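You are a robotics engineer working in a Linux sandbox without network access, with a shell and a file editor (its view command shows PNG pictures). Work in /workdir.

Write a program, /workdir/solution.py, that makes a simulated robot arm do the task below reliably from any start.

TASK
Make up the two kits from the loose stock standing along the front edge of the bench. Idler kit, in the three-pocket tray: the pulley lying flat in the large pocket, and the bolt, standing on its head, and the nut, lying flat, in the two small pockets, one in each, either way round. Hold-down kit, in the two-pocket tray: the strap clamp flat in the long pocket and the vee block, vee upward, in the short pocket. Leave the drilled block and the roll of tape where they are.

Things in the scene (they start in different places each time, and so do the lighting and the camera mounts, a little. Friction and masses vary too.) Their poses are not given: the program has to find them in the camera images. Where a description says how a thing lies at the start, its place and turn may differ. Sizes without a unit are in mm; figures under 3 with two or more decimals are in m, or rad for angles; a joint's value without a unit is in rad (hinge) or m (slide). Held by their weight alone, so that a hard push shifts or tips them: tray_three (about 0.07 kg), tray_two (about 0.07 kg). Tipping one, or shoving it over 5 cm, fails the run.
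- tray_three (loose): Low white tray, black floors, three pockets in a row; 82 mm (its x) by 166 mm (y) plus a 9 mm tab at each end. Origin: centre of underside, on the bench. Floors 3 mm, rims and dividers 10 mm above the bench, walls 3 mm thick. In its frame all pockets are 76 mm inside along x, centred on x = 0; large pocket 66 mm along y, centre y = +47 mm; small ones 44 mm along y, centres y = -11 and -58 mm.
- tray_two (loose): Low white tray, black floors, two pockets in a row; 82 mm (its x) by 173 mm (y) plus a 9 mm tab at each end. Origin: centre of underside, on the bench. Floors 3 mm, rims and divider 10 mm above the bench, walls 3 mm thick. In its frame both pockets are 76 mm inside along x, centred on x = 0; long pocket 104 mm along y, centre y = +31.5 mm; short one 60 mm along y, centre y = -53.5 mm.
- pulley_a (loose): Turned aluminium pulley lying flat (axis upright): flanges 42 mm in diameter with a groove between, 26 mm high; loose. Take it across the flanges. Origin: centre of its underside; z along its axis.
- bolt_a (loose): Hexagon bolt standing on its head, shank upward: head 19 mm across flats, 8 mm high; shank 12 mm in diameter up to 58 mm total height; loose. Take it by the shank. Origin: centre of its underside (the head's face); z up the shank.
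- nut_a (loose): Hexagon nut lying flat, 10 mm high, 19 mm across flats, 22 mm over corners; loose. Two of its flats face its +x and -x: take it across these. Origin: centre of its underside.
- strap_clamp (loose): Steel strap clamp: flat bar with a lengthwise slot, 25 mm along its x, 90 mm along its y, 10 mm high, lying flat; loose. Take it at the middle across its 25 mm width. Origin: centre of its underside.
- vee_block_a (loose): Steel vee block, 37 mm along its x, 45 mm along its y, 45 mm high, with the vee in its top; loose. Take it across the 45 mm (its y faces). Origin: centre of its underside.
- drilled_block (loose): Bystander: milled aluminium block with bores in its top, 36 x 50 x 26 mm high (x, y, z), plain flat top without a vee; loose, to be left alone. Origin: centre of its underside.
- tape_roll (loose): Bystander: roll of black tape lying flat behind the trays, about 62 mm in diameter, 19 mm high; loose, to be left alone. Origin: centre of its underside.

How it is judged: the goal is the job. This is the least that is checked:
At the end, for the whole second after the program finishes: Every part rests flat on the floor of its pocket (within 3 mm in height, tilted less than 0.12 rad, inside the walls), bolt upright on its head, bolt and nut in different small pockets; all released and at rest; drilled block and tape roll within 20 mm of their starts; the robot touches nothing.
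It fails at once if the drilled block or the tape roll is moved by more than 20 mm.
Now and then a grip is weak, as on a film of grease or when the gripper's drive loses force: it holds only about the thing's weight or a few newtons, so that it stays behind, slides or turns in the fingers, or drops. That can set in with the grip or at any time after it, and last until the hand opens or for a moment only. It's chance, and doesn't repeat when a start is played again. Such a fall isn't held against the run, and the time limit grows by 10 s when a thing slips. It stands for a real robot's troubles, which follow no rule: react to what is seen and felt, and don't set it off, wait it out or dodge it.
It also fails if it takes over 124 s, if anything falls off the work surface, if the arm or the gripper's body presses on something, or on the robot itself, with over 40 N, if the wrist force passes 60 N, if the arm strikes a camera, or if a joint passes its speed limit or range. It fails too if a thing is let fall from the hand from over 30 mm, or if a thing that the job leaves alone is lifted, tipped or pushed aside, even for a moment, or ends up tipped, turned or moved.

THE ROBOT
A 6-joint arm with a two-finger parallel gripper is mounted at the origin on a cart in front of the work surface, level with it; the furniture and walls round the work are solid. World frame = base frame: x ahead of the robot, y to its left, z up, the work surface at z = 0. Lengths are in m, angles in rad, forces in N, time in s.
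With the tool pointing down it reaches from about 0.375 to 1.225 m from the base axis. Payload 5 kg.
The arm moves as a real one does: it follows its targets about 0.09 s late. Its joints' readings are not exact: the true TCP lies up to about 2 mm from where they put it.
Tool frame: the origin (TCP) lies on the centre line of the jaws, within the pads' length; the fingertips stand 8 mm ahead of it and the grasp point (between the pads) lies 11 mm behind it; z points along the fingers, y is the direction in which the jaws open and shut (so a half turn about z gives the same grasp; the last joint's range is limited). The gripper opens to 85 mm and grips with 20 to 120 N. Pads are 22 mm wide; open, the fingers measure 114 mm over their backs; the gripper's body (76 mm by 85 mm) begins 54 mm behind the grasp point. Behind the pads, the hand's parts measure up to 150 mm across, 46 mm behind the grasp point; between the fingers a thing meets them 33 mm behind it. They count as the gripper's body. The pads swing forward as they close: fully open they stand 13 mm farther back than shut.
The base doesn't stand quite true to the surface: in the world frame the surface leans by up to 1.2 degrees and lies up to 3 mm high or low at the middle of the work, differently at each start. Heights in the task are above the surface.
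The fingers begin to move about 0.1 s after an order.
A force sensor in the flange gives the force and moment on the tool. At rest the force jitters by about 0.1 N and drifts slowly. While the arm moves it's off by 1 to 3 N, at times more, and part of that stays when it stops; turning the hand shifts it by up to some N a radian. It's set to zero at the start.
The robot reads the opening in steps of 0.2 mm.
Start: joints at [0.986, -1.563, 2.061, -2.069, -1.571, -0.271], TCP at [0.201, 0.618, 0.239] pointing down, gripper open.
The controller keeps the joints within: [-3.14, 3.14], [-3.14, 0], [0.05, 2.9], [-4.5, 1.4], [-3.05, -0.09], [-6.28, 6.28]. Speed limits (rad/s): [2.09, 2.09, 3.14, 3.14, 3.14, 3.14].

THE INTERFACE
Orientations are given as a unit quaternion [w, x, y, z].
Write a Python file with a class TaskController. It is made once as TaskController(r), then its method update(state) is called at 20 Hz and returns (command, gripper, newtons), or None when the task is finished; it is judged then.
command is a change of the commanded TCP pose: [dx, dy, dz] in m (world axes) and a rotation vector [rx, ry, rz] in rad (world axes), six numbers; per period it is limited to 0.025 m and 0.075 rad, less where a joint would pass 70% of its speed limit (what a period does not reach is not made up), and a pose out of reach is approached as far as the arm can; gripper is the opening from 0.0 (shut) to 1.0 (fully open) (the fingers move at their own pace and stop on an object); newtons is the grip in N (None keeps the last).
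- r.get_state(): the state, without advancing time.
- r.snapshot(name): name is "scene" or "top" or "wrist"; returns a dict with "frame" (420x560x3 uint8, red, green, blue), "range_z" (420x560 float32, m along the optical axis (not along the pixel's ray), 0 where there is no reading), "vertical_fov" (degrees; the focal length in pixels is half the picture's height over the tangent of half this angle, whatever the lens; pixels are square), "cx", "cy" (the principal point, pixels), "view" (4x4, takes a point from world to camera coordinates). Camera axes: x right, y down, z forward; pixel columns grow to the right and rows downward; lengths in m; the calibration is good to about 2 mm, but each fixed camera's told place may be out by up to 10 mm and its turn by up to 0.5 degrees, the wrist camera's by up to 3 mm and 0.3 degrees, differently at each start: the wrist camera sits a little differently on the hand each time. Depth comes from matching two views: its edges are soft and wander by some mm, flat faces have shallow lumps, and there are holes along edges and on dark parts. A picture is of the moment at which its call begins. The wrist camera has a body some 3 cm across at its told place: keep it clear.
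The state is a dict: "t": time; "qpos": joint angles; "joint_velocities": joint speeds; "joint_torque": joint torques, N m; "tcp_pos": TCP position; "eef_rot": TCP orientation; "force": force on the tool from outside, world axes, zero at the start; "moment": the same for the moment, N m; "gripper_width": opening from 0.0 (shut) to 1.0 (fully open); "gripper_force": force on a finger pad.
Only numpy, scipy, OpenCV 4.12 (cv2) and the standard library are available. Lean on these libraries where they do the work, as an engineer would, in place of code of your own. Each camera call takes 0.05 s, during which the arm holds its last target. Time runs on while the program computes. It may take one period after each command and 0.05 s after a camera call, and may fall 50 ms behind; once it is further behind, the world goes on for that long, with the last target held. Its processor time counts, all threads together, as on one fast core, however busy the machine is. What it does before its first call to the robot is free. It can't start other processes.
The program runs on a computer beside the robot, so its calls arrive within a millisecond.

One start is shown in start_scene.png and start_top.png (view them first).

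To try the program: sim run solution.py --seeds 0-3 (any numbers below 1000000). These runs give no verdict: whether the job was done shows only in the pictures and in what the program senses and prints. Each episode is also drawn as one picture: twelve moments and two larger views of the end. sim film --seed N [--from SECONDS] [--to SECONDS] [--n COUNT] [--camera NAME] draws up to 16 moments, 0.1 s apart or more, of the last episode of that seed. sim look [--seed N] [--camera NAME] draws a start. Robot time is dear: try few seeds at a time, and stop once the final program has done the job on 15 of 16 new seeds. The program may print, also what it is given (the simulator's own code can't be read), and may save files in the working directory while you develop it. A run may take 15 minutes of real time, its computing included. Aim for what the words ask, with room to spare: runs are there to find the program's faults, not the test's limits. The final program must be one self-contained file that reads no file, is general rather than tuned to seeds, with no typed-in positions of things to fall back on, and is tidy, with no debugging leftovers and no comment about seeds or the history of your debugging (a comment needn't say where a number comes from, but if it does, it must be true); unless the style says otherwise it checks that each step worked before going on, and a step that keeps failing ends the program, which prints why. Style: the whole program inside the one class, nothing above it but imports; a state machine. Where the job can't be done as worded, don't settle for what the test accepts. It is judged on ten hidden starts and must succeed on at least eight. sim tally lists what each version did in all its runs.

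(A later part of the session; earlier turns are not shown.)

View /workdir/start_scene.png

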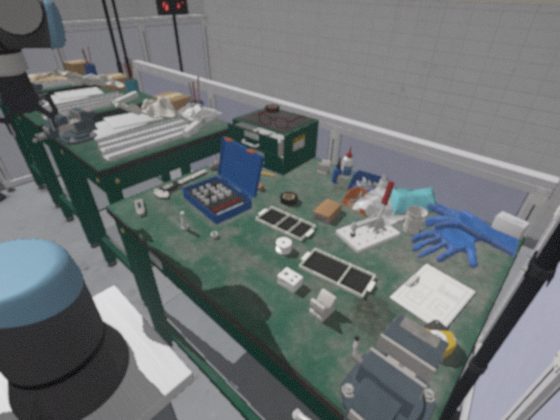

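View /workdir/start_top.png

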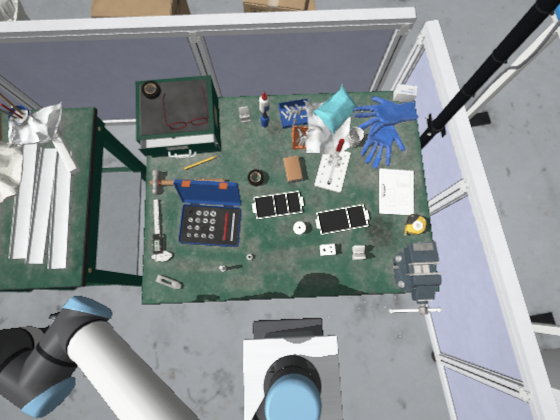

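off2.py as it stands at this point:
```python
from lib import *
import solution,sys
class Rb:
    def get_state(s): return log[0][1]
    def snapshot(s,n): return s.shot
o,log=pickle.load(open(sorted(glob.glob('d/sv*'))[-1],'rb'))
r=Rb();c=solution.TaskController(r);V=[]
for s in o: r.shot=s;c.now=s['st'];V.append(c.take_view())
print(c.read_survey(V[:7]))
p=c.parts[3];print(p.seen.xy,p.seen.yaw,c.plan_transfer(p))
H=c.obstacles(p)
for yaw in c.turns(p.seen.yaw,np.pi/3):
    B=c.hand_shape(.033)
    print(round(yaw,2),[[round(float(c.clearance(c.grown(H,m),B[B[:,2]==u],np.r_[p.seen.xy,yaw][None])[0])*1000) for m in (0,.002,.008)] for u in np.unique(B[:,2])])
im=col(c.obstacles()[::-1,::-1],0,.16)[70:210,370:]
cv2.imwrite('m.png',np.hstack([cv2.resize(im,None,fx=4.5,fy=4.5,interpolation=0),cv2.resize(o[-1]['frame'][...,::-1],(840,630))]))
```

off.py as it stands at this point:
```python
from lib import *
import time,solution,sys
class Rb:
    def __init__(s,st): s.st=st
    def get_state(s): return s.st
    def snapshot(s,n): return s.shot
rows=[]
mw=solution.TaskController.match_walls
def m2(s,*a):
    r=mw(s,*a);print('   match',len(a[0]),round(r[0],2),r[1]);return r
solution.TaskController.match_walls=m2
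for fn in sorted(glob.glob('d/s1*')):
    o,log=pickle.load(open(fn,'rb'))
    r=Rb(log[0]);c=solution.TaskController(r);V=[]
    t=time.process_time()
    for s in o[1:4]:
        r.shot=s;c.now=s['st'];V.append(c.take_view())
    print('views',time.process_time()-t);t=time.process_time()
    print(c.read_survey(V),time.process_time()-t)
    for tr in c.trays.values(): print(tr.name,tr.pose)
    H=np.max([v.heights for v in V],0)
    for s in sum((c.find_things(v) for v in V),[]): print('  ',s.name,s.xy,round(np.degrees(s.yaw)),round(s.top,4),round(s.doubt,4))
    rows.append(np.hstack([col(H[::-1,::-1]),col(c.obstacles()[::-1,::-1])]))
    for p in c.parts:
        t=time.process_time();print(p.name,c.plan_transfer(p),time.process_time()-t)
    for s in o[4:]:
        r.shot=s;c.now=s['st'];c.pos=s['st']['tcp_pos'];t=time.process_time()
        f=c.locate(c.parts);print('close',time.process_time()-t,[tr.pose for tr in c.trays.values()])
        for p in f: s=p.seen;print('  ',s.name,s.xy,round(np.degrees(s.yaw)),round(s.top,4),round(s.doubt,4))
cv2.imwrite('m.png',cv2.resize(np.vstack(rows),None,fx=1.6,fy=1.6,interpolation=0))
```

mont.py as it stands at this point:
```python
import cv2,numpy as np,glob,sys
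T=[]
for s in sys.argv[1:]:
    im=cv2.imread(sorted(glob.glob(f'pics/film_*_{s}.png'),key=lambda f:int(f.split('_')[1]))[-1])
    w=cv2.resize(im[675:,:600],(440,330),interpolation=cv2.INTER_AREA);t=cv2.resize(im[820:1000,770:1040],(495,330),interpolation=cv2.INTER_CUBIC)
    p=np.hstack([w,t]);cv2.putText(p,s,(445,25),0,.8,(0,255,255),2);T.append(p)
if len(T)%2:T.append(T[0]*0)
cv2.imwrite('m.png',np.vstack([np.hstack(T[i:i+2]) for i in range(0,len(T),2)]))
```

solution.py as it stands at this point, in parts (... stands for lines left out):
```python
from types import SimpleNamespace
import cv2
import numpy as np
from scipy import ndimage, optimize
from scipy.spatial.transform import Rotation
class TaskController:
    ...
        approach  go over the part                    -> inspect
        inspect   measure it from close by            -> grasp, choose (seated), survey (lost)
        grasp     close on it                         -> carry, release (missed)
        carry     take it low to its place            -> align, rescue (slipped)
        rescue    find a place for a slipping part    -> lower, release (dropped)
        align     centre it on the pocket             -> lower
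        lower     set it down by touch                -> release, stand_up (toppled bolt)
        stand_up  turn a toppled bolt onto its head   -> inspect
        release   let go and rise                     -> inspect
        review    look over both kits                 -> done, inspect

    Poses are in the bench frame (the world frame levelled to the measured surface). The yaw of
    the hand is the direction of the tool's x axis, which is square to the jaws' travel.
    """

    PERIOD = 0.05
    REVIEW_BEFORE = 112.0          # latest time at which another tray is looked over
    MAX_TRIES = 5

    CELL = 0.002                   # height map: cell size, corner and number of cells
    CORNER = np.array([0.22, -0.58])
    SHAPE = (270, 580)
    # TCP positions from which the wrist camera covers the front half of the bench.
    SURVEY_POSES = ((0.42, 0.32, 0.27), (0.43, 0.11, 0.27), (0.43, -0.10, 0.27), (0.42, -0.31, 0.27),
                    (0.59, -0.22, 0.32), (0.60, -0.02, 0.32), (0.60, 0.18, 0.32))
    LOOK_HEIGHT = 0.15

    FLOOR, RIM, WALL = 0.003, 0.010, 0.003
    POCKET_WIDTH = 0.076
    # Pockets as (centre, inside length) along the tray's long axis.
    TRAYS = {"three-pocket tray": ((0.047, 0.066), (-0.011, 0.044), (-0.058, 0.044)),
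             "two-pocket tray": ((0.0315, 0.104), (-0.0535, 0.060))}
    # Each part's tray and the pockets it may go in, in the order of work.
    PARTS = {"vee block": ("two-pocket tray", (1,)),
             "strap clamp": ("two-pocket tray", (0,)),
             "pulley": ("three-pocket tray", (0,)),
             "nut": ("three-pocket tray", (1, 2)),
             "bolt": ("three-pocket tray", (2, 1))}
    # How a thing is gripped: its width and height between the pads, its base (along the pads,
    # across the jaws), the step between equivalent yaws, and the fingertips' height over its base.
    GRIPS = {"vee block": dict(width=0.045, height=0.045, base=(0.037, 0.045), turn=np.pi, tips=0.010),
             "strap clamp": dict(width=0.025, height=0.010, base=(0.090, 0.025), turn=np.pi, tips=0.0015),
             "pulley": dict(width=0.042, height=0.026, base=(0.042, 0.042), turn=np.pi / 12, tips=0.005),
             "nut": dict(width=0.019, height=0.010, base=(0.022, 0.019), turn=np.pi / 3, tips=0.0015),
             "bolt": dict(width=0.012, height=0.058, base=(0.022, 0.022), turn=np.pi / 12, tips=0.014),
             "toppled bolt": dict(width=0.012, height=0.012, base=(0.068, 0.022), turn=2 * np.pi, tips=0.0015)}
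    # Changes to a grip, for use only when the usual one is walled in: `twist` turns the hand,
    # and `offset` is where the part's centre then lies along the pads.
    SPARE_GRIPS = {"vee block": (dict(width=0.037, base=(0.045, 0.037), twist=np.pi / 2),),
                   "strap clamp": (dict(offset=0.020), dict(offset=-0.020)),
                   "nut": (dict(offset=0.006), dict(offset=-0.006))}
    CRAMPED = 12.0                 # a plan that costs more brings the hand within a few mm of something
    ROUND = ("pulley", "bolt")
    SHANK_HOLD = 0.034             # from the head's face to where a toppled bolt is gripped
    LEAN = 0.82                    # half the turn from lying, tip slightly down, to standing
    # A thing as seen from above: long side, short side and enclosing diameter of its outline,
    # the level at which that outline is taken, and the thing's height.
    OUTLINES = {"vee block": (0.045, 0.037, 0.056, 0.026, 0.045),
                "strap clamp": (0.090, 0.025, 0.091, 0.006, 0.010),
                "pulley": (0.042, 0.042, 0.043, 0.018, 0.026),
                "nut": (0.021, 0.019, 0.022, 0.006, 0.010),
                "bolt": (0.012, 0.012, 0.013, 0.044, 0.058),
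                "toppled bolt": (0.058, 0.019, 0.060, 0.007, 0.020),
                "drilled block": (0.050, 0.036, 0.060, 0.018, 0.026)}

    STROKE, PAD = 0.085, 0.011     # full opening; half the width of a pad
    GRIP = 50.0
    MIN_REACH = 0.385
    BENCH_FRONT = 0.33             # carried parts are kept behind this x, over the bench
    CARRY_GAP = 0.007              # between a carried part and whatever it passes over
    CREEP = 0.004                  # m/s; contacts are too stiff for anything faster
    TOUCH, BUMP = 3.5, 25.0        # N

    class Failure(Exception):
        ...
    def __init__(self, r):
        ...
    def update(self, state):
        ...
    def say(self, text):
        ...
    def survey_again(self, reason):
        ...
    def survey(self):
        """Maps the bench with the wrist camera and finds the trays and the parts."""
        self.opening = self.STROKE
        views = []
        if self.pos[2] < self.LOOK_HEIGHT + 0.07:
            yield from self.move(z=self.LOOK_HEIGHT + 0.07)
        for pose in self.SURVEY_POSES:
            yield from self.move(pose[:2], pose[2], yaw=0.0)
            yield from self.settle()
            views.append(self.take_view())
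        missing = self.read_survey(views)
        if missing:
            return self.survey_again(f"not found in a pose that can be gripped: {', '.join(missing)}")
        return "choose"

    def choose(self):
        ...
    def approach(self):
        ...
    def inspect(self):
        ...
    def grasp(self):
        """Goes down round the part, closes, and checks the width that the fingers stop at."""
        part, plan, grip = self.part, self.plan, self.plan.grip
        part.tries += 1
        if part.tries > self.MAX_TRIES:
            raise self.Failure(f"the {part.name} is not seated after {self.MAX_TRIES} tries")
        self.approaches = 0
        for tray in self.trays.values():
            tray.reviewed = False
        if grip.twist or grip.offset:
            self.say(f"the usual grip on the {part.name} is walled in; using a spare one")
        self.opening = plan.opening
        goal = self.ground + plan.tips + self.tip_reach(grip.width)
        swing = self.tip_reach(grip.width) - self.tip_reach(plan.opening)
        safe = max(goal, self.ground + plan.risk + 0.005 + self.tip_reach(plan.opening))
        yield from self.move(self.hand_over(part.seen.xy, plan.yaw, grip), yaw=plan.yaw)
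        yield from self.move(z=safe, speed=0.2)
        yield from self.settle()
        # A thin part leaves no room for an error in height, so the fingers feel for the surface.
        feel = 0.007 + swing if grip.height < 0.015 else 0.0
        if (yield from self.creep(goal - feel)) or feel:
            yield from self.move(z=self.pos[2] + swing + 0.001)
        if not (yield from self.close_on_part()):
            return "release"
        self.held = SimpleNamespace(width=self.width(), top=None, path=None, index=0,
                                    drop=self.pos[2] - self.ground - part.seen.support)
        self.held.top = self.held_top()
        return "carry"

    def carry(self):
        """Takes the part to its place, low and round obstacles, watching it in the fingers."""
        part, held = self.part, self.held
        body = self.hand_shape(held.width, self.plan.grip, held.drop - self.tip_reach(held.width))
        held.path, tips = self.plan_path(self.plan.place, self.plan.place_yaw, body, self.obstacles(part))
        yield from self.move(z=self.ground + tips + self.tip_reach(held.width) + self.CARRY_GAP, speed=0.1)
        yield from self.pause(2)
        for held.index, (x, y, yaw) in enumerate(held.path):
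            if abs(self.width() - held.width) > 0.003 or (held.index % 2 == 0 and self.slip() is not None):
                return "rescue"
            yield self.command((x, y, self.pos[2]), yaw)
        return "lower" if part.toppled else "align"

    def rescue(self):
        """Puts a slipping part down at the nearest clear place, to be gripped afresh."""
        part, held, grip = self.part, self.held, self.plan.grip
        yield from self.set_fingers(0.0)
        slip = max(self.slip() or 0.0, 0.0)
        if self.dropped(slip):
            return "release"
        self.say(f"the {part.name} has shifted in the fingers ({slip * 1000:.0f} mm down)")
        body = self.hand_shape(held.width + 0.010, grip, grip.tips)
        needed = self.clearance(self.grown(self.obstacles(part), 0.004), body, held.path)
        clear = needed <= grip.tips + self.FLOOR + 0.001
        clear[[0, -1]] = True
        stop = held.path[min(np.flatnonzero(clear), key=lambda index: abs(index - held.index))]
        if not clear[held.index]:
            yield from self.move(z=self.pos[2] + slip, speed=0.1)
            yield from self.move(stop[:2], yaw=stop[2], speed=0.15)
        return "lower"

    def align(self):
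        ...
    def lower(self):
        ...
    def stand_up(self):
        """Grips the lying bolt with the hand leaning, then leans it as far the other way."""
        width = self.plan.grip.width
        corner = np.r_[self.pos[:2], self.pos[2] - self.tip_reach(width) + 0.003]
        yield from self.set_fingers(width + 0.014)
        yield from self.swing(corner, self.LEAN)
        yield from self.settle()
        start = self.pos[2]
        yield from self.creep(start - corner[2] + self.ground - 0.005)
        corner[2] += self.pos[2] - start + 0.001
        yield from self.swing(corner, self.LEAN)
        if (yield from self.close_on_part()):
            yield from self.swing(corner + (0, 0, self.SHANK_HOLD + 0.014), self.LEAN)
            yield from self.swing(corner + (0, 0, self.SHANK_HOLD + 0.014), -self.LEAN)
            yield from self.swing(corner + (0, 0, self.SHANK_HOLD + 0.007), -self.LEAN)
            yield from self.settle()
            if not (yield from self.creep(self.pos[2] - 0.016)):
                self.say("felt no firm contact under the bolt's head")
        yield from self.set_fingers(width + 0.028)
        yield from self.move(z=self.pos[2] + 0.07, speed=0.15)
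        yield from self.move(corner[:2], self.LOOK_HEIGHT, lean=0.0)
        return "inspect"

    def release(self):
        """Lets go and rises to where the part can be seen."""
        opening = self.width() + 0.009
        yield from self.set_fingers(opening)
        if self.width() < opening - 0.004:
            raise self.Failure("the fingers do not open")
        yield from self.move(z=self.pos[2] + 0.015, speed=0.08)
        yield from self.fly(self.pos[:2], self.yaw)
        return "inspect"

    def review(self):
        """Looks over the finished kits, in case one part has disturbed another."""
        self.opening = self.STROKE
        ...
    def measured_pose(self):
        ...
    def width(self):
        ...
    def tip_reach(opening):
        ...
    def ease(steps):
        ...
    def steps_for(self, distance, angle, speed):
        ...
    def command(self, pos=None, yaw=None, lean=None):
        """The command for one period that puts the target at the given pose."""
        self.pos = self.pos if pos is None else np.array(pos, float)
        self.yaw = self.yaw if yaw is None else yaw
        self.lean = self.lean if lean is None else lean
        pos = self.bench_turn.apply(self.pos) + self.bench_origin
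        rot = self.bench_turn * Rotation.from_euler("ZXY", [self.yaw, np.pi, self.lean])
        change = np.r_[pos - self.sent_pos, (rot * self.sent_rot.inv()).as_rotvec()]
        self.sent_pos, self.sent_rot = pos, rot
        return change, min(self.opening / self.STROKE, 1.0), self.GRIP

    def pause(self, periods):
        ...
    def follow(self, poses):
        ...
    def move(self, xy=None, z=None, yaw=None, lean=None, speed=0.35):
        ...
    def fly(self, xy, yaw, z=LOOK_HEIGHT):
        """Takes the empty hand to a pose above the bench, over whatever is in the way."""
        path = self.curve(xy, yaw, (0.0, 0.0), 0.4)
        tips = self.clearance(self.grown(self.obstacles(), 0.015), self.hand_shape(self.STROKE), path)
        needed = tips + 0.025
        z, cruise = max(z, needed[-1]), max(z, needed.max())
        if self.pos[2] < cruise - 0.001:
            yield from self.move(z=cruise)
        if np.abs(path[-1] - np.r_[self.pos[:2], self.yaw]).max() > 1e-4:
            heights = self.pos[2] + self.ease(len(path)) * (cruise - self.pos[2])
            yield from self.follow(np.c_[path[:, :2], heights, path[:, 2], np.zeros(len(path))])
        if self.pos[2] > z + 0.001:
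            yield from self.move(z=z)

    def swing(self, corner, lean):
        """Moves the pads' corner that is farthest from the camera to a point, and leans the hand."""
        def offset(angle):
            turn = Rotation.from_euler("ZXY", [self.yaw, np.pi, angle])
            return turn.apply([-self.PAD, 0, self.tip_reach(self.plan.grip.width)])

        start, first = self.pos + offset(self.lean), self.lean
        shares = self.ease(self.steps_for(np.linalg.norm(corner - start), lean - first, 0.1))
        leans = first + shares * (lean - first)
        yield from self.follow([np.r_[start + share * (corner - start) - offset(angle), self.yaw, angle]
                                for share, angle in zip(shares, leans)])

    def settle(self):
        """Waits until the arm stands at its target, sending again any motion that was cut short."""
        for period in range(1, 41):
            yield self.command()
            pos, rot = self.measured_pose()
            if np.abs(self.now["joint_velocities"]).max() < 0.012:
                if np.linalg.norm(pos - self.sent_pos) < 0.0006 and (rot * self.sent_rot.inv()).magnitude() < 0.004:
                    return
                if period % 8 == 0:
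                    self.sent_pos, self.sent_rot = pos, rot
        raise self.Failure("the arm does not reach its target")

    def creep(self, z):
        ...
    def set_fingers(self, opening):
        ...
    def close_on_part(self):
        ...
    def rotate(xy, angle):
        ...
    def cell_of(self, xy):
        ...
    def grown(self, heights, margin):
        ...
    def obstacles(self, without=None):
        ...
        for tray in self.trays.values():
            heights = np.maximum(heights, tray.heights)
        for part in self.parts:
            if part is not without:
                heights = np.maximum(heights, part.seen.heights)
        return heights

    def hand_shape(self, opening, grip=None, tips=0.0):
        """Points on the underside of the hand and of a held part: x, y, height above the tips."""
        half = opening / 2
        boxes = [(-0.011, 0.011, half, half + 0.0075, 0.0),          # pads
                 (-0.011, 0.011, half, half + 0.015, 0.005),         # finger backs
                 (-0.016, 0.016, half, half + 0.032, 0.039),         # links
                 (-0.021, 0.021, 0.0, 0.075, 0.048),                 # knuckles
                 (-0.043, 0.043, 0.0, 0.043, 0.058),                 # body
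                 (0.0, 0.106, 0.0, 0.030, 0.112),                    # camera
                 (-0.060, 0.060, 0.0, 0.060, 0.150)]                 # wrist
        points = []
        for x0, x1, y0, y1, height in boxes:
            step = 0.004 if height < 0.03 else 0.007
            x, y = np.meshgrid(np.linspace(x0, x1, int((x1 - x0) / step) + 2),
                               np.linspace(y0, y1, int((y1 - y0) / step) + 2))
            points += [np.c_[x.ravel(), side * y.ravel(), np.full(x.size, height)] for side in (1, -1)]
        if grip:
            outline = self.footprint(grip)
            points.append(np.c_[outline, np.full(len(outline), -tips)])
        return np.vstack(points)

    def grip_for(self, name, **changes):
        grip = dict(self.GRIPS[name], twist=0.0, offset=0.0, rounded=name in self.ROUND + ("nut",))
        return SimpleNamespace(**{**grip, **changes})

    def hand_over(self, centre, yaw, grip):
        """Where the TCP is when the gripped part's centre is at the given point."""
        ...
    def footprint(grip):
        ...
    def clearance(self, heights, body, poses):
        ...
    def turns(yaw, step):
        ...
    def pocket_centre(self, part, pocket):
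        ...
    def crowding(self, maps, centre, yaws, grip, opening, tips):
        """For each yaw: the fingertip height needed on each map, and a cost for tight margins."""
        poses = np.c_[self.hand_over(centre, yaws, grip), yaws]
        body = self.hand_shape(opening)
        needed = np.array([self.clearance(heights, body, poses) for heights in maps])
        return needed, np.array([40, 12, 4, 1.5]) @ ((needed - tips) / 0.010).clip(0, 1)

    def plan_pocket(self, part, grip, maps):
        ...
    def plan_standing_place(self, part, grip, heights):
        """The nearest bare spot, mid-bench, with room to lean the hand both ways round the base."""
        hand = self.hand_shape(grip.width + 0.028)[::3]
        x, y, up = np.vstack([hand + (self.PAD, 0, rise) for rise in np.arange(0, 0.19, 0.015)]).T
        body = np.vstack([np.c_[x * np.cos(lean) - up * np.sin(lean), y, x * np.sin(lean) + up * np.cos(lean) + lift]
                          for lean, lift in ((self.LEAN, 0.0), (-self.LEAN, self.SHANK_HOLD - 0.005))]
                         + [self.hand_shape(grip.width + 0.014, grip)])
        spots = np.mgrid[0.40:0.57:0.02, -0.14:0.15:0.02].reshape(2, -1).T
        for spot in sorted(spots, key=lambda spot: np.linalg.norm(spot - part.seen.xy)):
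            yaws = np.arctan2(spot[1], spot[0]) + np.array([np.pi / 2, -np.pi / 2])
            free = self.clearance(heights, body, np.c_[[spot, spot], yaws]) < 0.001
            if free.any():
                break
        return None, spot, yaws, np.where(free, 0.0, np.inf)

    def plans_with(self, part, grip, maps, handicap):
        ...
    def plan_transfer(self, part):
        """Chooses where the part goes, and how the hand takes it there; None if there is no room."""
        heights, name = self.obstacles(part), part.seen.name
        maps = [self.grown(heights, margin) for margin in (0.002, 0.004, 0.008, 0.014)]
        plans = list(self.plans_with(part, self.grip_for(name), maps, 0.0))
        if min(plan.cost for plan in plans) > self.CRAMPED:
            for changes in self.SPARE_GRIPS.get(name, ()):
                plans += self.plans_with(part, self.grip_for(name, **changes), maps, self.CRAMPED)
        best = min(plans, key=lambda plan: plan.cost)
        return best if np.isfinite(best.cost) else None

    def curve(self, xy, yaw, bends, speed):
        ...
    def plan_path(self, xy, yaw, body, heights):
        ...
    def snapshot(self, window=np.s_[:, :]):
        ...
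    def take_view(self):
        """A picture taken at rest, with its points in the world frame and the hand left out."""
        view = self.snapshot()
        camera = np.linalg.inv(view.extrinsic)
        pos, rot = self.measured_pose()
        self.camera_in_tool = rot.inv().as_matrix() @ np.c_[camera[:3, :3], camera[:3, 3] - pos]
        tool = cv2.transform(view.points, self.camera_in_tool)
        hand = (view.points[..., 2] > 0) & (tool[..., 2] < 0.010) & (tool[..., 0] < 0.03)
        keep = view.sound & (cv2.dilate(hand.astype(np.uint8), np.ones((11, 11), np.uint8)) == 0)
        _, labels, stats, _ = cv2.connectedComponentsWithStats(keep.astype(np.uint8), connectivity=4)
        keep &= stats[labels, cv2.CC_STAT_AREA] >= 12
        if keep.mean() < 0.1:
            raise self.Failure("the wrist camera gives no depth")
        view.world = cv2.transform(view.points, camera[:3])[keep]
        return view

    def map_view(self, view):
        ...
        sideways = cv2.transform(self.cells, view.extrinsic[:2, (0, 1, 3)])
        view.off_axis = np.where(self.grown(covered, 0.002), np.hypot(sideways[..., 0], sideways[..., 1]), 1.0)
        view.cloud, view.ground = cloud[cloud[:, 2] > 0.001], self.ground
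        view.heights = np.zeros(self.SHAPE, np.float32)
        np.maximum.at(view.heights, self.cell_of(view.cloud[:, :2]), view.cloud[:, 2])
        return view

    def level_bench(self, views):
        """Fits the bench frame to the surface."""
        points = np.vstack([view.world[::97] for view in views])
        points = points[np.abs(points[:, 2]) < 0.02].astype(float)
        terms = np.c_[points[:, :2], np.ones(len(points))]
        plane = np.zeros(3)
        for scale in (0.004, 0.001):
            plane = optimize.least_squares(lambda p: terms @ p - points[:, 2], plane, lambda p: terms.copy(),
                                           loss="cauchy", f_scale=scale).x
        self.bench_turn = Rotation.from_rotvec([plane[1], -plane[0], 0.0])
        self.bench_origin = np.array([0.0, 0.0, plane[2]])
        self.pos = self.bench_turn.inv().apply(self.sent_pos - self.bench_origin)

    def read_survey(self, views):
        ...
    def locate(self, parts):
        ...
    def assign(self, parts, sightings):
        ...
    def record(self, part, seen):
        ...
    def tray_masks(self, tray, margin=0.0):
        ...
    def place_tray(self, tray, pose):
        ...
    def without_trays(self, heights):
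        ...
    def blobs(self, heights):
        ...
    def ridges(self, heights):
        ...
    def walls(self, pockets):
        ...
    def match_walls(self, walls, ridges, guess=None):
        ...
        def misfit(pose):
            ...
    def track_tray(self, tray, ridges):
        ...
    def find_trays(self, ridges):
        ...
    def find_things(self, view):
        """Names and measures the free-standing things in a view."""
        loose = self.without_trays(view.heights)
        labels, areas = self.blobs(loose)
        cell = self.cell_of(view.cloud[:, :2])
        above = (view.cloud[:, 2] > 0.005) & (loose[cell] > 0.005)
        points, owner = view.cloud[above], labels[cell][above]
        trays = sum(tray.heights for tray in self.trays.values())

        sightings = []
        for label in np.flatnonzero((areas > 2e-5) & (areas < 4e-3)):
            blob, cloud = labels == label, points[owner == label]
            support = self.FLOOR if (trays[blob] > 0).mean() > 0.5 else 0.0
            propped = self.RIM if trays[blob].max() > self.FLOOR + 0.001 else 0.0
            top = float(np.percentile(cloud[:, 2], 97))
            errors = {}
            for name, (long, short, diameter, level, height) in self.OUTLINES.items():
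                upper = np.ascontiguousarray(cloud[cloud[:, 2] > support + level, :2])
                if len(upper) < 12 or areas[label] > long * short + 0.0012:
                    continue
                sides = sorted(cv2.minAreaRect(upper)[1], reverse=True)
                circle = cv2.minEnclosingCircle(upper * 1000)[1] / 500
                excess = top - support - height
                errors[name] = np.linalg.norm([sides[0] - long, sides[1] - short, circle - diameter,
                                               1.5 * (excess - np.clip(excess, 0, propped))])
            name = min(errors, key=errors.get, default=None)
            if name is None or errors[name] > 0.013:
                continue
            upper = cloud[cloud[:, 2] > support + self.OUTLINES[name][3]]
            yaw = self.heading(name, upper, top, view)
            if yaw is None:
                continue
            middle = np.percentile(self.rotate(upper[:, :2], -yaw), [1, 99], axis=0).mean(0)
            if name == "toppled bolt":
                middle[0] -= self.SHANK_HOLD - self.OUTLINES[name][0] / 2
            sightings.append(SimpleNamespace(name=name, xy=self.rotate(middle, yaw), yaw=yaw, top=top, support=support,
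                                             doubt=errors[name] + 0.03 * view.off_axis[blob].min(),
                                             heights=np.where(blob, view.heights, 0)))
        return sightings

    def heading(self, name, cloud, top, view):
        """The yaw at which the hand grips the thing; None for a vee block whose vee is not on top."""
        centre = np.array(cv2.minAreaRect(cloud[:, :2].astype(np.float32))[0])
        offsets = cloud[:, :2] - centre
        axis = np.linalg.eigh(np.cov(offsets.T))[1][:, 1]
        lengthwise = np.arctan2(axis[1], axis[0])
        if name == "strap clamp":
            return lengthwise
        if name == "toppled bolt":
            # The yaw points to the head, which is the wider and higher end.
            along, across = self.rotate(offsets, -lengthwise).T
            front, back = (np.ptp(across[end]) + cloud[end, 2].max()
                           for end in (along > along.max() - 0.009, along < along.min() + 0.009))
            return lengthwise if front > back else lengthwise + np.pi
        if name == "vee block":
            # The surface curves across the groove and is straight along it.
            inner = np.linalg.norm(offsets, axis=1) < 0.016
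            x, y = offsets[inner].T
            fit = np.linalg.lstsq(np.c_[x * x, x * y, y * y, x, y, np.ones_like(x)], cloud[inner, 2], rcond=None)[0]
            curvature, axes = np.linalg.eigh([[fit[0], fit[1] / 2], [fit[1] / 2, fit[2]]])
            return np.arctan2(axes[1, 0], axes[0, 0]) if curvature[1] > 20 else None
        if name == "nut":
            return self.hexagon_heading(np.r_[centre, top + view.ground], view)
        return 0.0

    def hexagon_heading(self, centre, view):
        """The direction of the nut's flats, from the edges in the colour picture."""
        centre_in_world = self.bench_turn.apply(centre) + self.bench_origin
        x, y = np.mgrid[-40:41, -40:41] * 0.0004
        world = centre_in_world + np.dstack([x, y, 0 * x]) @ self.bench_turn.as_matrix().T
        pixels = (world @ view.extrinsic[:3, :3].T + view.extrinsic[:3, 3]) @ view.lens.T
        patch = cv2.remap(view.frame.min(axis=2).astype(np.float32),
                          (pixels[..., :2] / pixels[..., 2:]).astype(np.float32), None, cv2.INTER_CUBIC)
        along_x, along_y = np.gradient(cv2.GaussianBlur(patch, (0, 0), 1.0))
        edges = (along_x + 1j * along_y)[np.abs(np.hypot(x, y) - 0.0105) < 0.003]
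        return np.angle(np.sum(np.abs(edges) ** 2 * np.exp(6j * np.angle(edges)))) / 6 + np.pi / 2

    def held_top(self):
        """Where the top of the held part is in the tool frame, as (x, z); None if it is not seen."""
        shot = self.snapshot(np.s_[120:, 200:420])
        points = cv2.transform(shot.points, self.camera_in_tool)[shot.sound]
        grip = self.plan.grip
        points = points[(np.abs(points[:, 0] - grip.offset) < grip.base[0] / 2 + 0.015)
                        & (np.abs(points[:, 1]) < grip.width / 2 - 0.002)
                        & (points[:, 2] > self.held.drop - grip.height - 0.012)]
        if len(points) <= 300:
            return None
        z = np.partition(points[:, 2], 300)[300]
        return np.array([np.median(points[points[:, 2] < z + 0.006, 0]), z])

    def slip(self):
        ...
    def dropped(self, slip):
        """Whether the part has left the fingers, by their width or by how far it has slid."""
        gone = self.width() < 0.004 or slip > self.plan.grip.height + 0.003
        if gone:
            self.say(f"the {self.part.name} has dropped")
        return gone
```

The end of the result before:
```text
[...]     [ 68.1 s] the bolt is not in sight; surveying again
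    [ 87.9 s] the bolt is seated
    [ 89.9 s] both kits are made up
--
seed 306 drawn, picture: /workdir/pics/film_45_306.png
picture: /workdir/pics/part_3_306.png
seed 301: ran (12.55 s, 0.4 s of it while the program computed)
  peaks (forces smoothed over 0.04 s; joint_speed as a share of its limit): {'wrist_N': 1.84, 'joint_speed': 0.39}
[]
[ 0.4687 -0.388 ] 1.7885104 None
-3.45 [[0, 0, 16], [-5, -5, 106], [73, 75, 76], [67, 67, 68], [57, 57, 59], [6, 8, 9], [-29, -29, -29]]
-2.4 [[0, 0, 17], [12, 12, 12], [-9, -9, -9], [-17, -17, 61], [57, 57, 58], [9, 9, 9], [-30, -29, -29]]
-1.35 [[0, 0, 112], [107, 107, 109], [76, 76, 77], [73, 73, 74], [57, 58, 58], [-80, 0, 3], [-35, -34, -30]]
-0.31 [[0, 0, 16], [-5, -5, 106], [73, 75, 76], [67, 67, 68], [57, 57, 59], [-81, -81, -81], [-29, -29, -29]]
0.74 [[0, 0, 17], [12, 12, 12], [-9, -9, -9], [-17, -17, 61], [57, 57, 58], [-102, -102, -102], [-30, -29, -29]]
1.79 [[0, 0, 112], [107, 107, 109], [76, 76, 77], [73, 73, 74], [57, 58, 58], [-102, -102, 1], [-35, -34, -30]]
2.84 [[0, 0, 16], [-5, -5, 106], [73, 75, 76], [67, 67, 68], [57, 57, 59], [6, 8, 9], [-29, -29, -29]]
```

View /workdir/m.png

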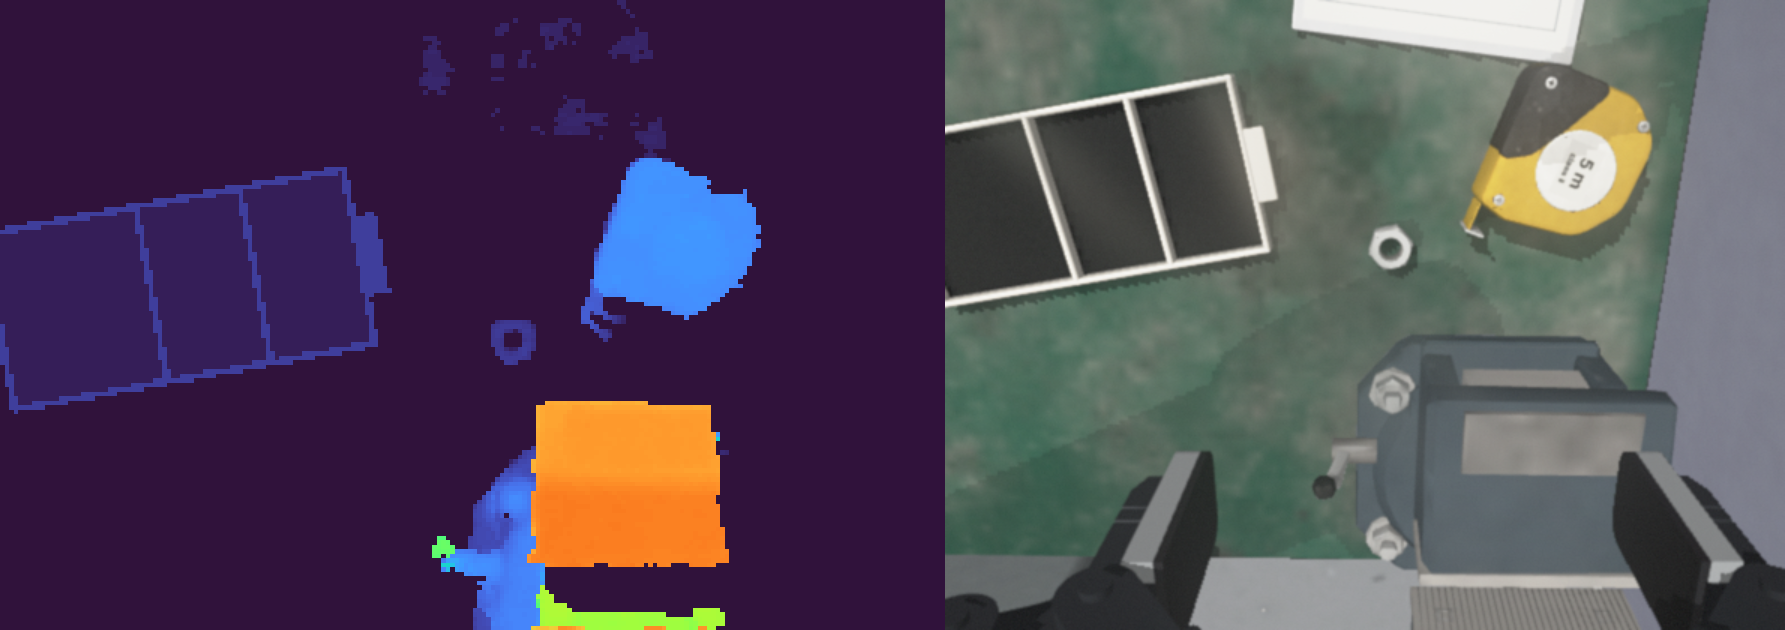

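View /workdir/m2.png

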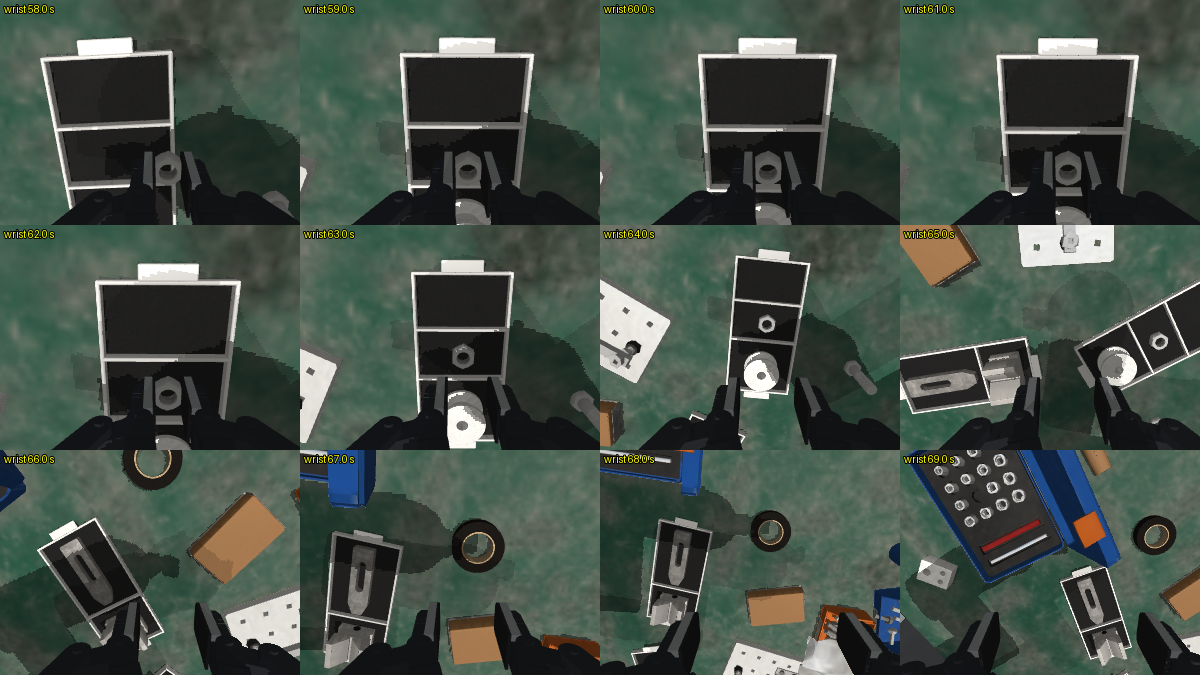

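```bash
cd /workdir; cp solution.py v3.py; python3 - <<'E'
s=open('/workdir/solution.py').read()
def rep(a,b,n=1):
    global s
    assert s.count(a)==n,(s.count(a),a)
    s=s.replace(a,b)
def between(a,b,new):
    global s
    i=s.index(a);j=s.index(b,i);s=s[:i]+new+s[j:]
rep('''    the hand is the direction of the tool's x axis, which is square to the jaws' travel.
''','''    the hand is the direction of the tool's x axis, which is square to the jaws' travel. The hand
    leans about its fingertips, and its position is that of the TCP of the same hand held upright.
''')
rep("turn a toppled bolt onto its head   -> inspect","turn a toppled bolt onto its head   -> release")
rep("base=(0.068, 0.022)","base=(0.058, 0.022)")
between("    SHANK_HOLD =","    # A thing as seen",'''    STANDING_LEAN = 0.82           # half the bolt's turn from lying, tip slightly down, to standing
''')
rep('''    CRAMPED = 12.0''','''    SPARE_LEAN = 0.3               # any grip may also lean this far, away from something tall
    CRAMPED = 12.0''')
rep('''    STROKE, PAD = 0.085, 0.011     # full opening; half the width of a pad
''','''    STROKE, PAD = 0.085, 0.011     # full opening; half the width of a pad
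    TIPS = np.array([0, 0, 0.008])  # the shut fingertips in the tool frame
''')
rep("if grip.twist or grip.offset:","if grip.twist or grip.offset or grip.lean:")
rep("plan.yaw, grip), yaw=plan.yaw)","plan.yaw, grip), yaw=plan.yaw, lean=grip.lean)")
rep("self.hand_shape(held.width, self.plan.grip, held.drop - self.tip_reach(held.width))","self.loaded_shape(held.width, self.plan.grip, held.drop - self.tip_reach(held.width))")
rep("self.hand_shape(held.width + 0.010, grip, grip.tips)","self.loaded_shape(held.width + 0.010, grip, grip.tips)")
between("        width = self.plan.grip.width\n        corner","    def release(",'''        grip, lean = self.plan.grip, self.STANDING_LEAN
        yield from self.set_fingers(grip.width + 0.014)
        yield from self.move(z=self.pos[2] + 0.003, lean=lean)
        yield from self.settle()
        yield from self.creep(self.ground + self.tip_reach(grip.width) - 0.005)
        bench = self.pos[2]
        yield from self.move(z=bench + 0.001)
        if (yield from self.close_on_part()):
            standing = bench + grip.base[0] / 2 - self.PAD * np.sin(lean)
            yield from self.move(z=standing + 0.020, speed=0.1)
            yield from self.move(lean=-lean)
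            yield from self.move(z=standing + 0.007, speed=0.1)
            yield from self.settle()
            if not (yield from self.creep(standing - 0.008)):
                self.say("felt no firm contact under the bolt's head")
        return "release"

''')
rep('''        yield from self.fly(self.pos[:2], self.yaw)
        return "inspect"

    def review''','''        yield from self.fly(self.pos[:2], self.yaw)
        if self.lean:
            yield from self.move(lean=0.0)
        return "inspect"

    def review''')
rep('''        pos = self.bench_turn.apply(self.pos) + self.bench_origin
        rot = self.bench_turn * Rotation.from_euler("ZXY", [self.yaw, np.pi, self.lean])
''','''        turn = Rotation.from_euler("ZXY", [self.yaw, np.pi, self.lean])
        tips = self.pos - self.TIPS + (0, 0, self.PAD * abs(np.sin(self.lean)))
        pos = self.bench_turn.apply(tips - turn.apply(self.TIPS)) + self.bench_origin
        rot = self.bench_turn * turn
''')
rep("np.zeros(len(path))])","np.full(len(path), self.lean)])")
between("    def swing(","    def settle(","")
between("    def hand_shape(","    def grip_for(",'''    def leaned(self, points, lean):
        """Points on the hand (x, y, height above the fingertips), with the hand leaning."""
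        x, up = self.rotate(points[:, ::2], lean).T
        return np.c_[x, points[:, 1], up + self.PAD * abs(np.sin(lean))]

    def hand_shape(self, opening, lean=0.0):
        """Points on the faces of the hand that look downward: x, y, height above the fingertips."""
        half = opening / 2
        boxes = [((-0.011, 0.011), (half, half + 0.0075), (0.0, 0.005)),         # pads
                 ((-0.011, 0.011), (half, half + 0.015), (0.005, 0.039)),        # finger backs
                 ((-0.016, 0.016), (half, half + 0.032), (0.039, 0.048)),        # links
                 ((-0.021, 0.021), (0.0, 0.075), (0.048, 0.110)),                # knuckles
                 ((-0.040, 0.040), (0.0, 0.043), (0.058, 0.150)),                # body
                 ((0.0, 0.106), (0.0, 0.030), (0.112, 0.165)),                   # camera
                 ((-0.060, 0.060), (0.0, 0.060), (0.150, 0.330))]                # wrist
        faces = []
        for box in boxes:
            step = 0.004 if box[2][0] < 0.03 else 0.007
            block = np.stack(np.meshgrid(*(np.linspace(low, high, int((high - low) / step) + 2) for low, high in box),
                                         indexing="ij"), -1)
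            faces.append(block[:, :, 0].reshape(-1, 3))
            if lean:
                faces.append(block[0 if lean > 0 else -1].reshape(-1, 3))
        points = np.vstack(faces)
        return self.leaned(np.vstack([points, points * (1, -1, 1)]), lean)

    def loaded_shape(self, opening, grip, tips):
        """The hand's shape together with the underside of the part that it holds."""
        outline = self.footprint(grip)
        return np.vstack([self.hand_shape(opening, grip.lean), np.c_[outline, np.full(len(outline), -tips)]])

''')
rep("twist=0.0, offset=0.0,","twist=0.0, offset=0.0, lean=0.0,")
rep("        body = self.hand_shape(opening)\n","        body = self.hand_shape(opening, grip.lean)\n")
between("        hand = self.hand_shape(grip.width + 0.028)[::3]","        spots =",'''        opening = grip.width + 0.014
        body = np.vstack([self.loaded_shape(opening, grip, 0.0), self.hand_shape(opening, self.STANDING_LEAN),
                          self.hand_shape(opening, -self.STANDING_LEAN) + (0, 0, 0.016)])
''')
rep('''        if min(plan.cost for plan in plans) > self.CRAMPED:
            for changes in self.SPARE_GRIPS.get(name, ()):
                plans += self.plans_with(part, self.grip_for(name, **changes), maps, self.CRAMPED)
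''','''        if min(plan.cost for plan in plans) > self.CRAMPED and not part.toppled:
            spares = self.SPARE_GRIPS.get(name, ())
            leaning = [dict(changes, lean=side * self.SPARE_LEAN) for changes in ({}, *spares) for side in (1, -1)]
            for changes in (*spares, *leaning):
                plans += self.plans_with(part, self.grip_for(name, **changes), maps, self.CRAMPED + len(changes))
''')
rep('''            if name == "toppled bolt":
                middle[0] -= self.SHANK_HOLD - self.OUTLINES[name][0] / 2
''','')
rep('''        keep = view.sound & (cv2.dilate(hand.astype(np.uint8), np.ones((11, 11), np.uint8)) == 0)
''','''        free = cv2.erode((~hand).astype(np.uint8), np.ones((11, 11), np.uint8))
        view.inner = cv2.erode(free, np.ones((7, 7), np.uint8), borderValue=0) > 0
        keep = view.sound & (free > 0)
''')
rep('''            support = self.FLOOR if (trays''','''            cols, rows = np.round(self.project(view, cloud)).astype(int).T
            if not view.inner[rows.clip(0, len(view.inner) - 1), cols.clip(0, view.inner.shape[1] - 1)].all():
                continue                # cut off by the edge of the picture or by a finger
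            support = self.FLOOR if (trays''')
rep("np.r_[centre, top + view.ground]","np.r_[centre, top]")
between("        centre_in_world =","        along_x, along_y",'''        x, y = np.mgrid[-40:41, -40:41] * 0.0004
        pixels = self.project(view, centre + np.dstack([x, y, 0 * x])).astype(np.float32)
        patch = cv2.remap(view.frame.min(axis=2).astype(np.float32), pixels, None, cv2.INTER_CUBIC)
''')
rep('''    def level_bench(''','''    def project(self, view, points):
        """Where points, with their heights above the surface, are in a view: column and row."""
        world = (points + (0, 0, view.ground)) @ self.bench_turn.as_matrix().T + self.bench_origin
        pixels = (world @ view.extrinsic[:3, :3].T + view.extrinsic[:3, 3]) @ view.lens.T
        return pixels[..., :2] / pixels[..., 2:]

    def level_bench(''')
rep('''        """Where the top of the held part is in the tool frame, as (x, z); None if it is not seen."""''','''        """Where the top of the held part is, as (x, depth below the TCP); None if it is not seen."""''')
rep('''        grip = self.plan.grip
        points = points[(np.abs''','''        points = self.leaned((points - self.TIPS) * (1, 1, -1), self.lean) * (1, 1, -1) + self.TIPS
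        grip = self.plan.grip
        points = points[(np.abs''')
open('/workdir/solution.py','w').write(s)
E
awk 'length>120' solution.py; python3 off2.py | head -2; python3 off.py | grep -E "^\[|None"
. ./inj.sh; inj "{'bolt':(.5,.03,8)}" "('nut','bolt')"; sim run dev.py --seeds 301 | cut -c1-330
```

```text
[]
[ 0.4687 -0.388 ] 1.7885104 namespace(cost=np.float64(26.99485633541685), grip=namespace(width=0.019, height=0.01, base=(0.022, 0.019), turn=1.0471975511965976, tips=0.0015, twist=0.0, offset=-0.006, lean=-0.3, rounded=True), opening=0.043, yaw=np.float64(0.7413128614425659), tips=0.0015, risk=np.float64(0.01681926041107224), pocket=1, place=array([ 0.4924, -0.2445]), place_yaw=np.float64(1.7510388889579862))
[] 1.2693120739999997
['vee block'] 0.9504293169999998
seed 301: ran (73.43 s, 0.48 s of it while the program computed)
  peaks (forces smoothed over 0.04 s; joint_speed as a share of its limit): {'wrist_N': 8.28, 'joint_speed': 0.45}
  printed:
         survey@0.0 0.64 0.61 0.49 0.54 0.54 0.54 0.38 0.41 0.57 0.49 choose@8.4
         approach@9.0 inspect@11.1 grasp@11.2 [bolt [ 0.3287 -0.2653] top 57.9 doubt 5.5 ] creep(False,0.0) carry@13.1
        INJECT bolt 14.4 [ 0.427 -0.283  0.039]
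    [ 14.8 s] the bolt has shifted in the fingers (51 mm down)
         rescue@14.5 [array([  1.7, -34.8]), array([  1.6, -34.9]), array([  1.7, -34.9]), array([  1.5, -34.8]), array([  1.7, -34.7]), array([  1.7, -34.9]), array([  1.6, -34.8]), array([ 0.7, 16.7])]
    [ 15.8 s] the bolt has dropped
         [array([  1.6, -34.9]), array([  1.7, -34.9]), array([  1.5, -34.8]), array([  1.7, -34.7]), array([  1.7, -34.9]), array([  1.6, -34.8]), array([ 0.7, 16.7]), array([ 12.1, -40.4])]
         release@15.8 tops n10/10 ref[  1.7 -34.8] lo[-1.  -5.6] hi[10.4 51.5] inspect@16.7 tray(0.76,[ 2.1 -3.5 -7.9]) approach@16.9 inspect@20.8 tray(0.75,[-0.1 -0.3  1.6]) grasp@20.9 [toppled bolt [ 0.4505 -0.3109] top 22.5 doubt 5.0 ] creep(True,4.8) carry@24.7
         lower@28.2 creep(True,2.6) stand_up@33.3 creep(True,1.0) creep(True,8.8) release@44.4 tops n19/19 ref[ 3.1 -3.4] lo[-2.2 -0.3] hi[0.  0.1] inspect@46.5 grasp@46.7 [bolt [ 0.4197 -0.1416] top 58.0 doubt 5.2 ] creep(False,0.0) carry@48.6
    [ 55.7 s] the bolt is seated
         align@50.7 z38 w10.6 gf49 tray(0.29,[ 0.7 -0.6 -6.3]) lower@51.0 creep(True,6.8) release@54.4 tops n13/13 ref[  2.4 -34.8] lo[-0.2  0. ] hi[0.2 0. ] inspect@55.5 tray(0.68,[-0.2  0.9 10.9]) choose@55.7 [bolt [ 0.504  -0.3007] top 61.0 doubt 4.1 ] off [-0.6  0.4]
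    [ 56.6 s] the usual grip on the nut is walled in; using a spare one
         approach@55.8 inspect@56.4 []
         grasp@56.6 [nut [ 0.4702 -0.39  ] top 10.2 doubt 3.1 ] creep(True,3.4) carry@63.4
    [ 72.0 s] the nut is seated
         align@66.1 z53 w15.9 gf49 tray(0.47,[-0.6  0.2  2. ]) lower@66.5 creep(True,7.0) release@70.2 tops n14/14 ref[ 4.9 -2.5] lo[-1.3  0. ] hi[0.3 0.1] inspect@71.7 tray(0.71,[-0.1  0.  -0.5]) choose@72.0 [nut [ 0.496 -0.253] top 13.3 doubt 3.8 ] off [ 0.5 -0.8]
         review@72.1 [nut [ 0.496 -0.253] top 13.3 doubt 3.8 ] off [ 0.5 -0.8] done@72.1
seed 301 drawn, picture: /workdir/pics/film_47_301.png
1 run
Traceback (most recent call last):
  File "/workdir/off.py", line 23, in <module>
    rows.append(np.hstack([col(H[::-1,::-1]),col(c.obstacles()[::-1,::-1])]))
                                                 ~~~~~~~~~~~^^
  File "/workdir/solution.py", line 477, in obstacles
    heights = np.maximum(heights, part.seen.heights)
                                  ^^^^^^^^^^^^^^^^^
AttributeError: 'NoneType' object has no attribute 'heights'
```

```bash
cd /workdir; python3 - <<'E'
s=open('/workdir/solution.py').read()
def rep(a,b,n=1):
    global s
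    assert s.count(a)==n,(s.count(a),a)
    s=s.replace(a,b)
rep("((0.42, 0.32, 0.27), (0.43, 0.11, 0.27), (0.43, -0.10, 0.27), (0.42, -0.31, 0.27),","((0.41, 0.32, 0.27), (0.42, 0.11, 0.27), (0.42, -0.10, 0.27), (0.41, -0.31, 0.27),")
rep("    LOOK_HEIGHT = 0.15\n","    SURVEY_SHIFTS = ((0.0, 0.0), (-0.02, 0.07), (0.02, -0.07))   # a repeated survey looks from elsewhere\n    LOOK_HEIGHT = 0.15\n")
rep('''        for pose in self.SURVEY_POSES:
            yield from self.move(pose[:2], pose[2], yaw=0.0)''','''        shift = self.SURVEY_SHIFTS[len(self.setbacks) % len(self.SURVEY_SHIFTS)]
        for pose in self.SURVEY_POSES:
            yield from self.move(np.add(pose[:2], shift), pose[2], yaw=0.0)''')
rep("self.tip_reach(grip.width) - 0.005)","self.tip_reach(grip.width) - 0.008)")
rep('''        gone = self.width() < 0.004 or slip > self.plan.grip.height + 0.003
''','''        grip = self.plan.grip
        gone = self.width() < 0.004 or slip > grip.height - grip.tips + 0.003
''')
open('/workdir/solution.py','w').write(s)
E
md5sum solution.py; sim run solution.py --seeds 400-407 | tee run_c.txt | grep -v -E "is seated|printed|drawn"; python3 mont.py $(seq 400 407)
```

View /workdir/m.png

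```text
4e9d3a7af7dc175da75353d58f41d68c  solution.py
seed 400: ran (76.63 s, 0.58 s of it while the program computed)
  peaks (forces smoothed over 0.04 s; joint_speed as a share of its limit): {'wrist_N': 22.8, 'joint_speed': 0.42}
    [ 71.8 s] felt no firm contact under the bolt
    [ 75.3 s] both kits are made up
seed 401: ran (80.98 s, 0.38 s of it while the program computed)
  peaks (forces smoothed over 0.04 s; joint_speed as a share of its limit): {'wrist_N': 23.61, 'joint_speed': 0.5}
    [ 52.5 s] the nut has dropped
    [ 79.6 s] both kits are made up
seed 402: ran (71.61 s, 0.51 s of it while the program computed)
  peaks (forces smoothed over 0.04 s; joint_speed as a share of its limit): {'wrist_N': 17.32, 'joint_speed': 0.65}
    [ 70.3 s] both kits are made up
seed 403: ran (86.86 s, 0.61 s of it while the program computed)
  peaks (forces smoothed over 0.04 s; joint_speed as a share of its limit): {'wrist_N': 19.63, 'joint_speed': 0.42}
    [ 52.6 s] the nut has shifted in the fingers (4 mm down)
    [ 85.5 s] both kits are made up
seed 404: ran (75.97 s, 0.57 s of it while the program computed)
  peaks (forces smoothed over 0.04 s; joint_speed as a share of its limit): {'wrist_N': 17.37, 'joint_speed': 0.51}
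    [ 74.6 s] both kits are made up
seed 405: ran (83.21 s, 0.76 s of it while the program computed)
  peaks (forces smoothed over 0.04 s; joint_speed as a share of its limit): {'wrist_N': 26.14, 'joint_speed': 0.41}
    [ 53.3 s] the nut has dropped
    [ 81.9 s] both kits are made up
seed 406: ran (81.32 s, 0.62 s of it while the program computed)
  peaks (forces smoothed over 0.04 s; joint_speed as a share of its limit): {'wrist_N': 26.76, 'joint_speed': 0.43}
    [ 40.9 s] the pulley has dropped
    [ 80.0 s] both kits are made up
seed 407: ran (77.39 s, 0.59 s of it while the program computed)
  peaks (forces smoothed over 0.04 s; joint_speed as a share of its limit): {'wrist_N': 19.63, 'joint_speed': 0.4}
    [ 76.0 s] both kits are made up
8 run
```

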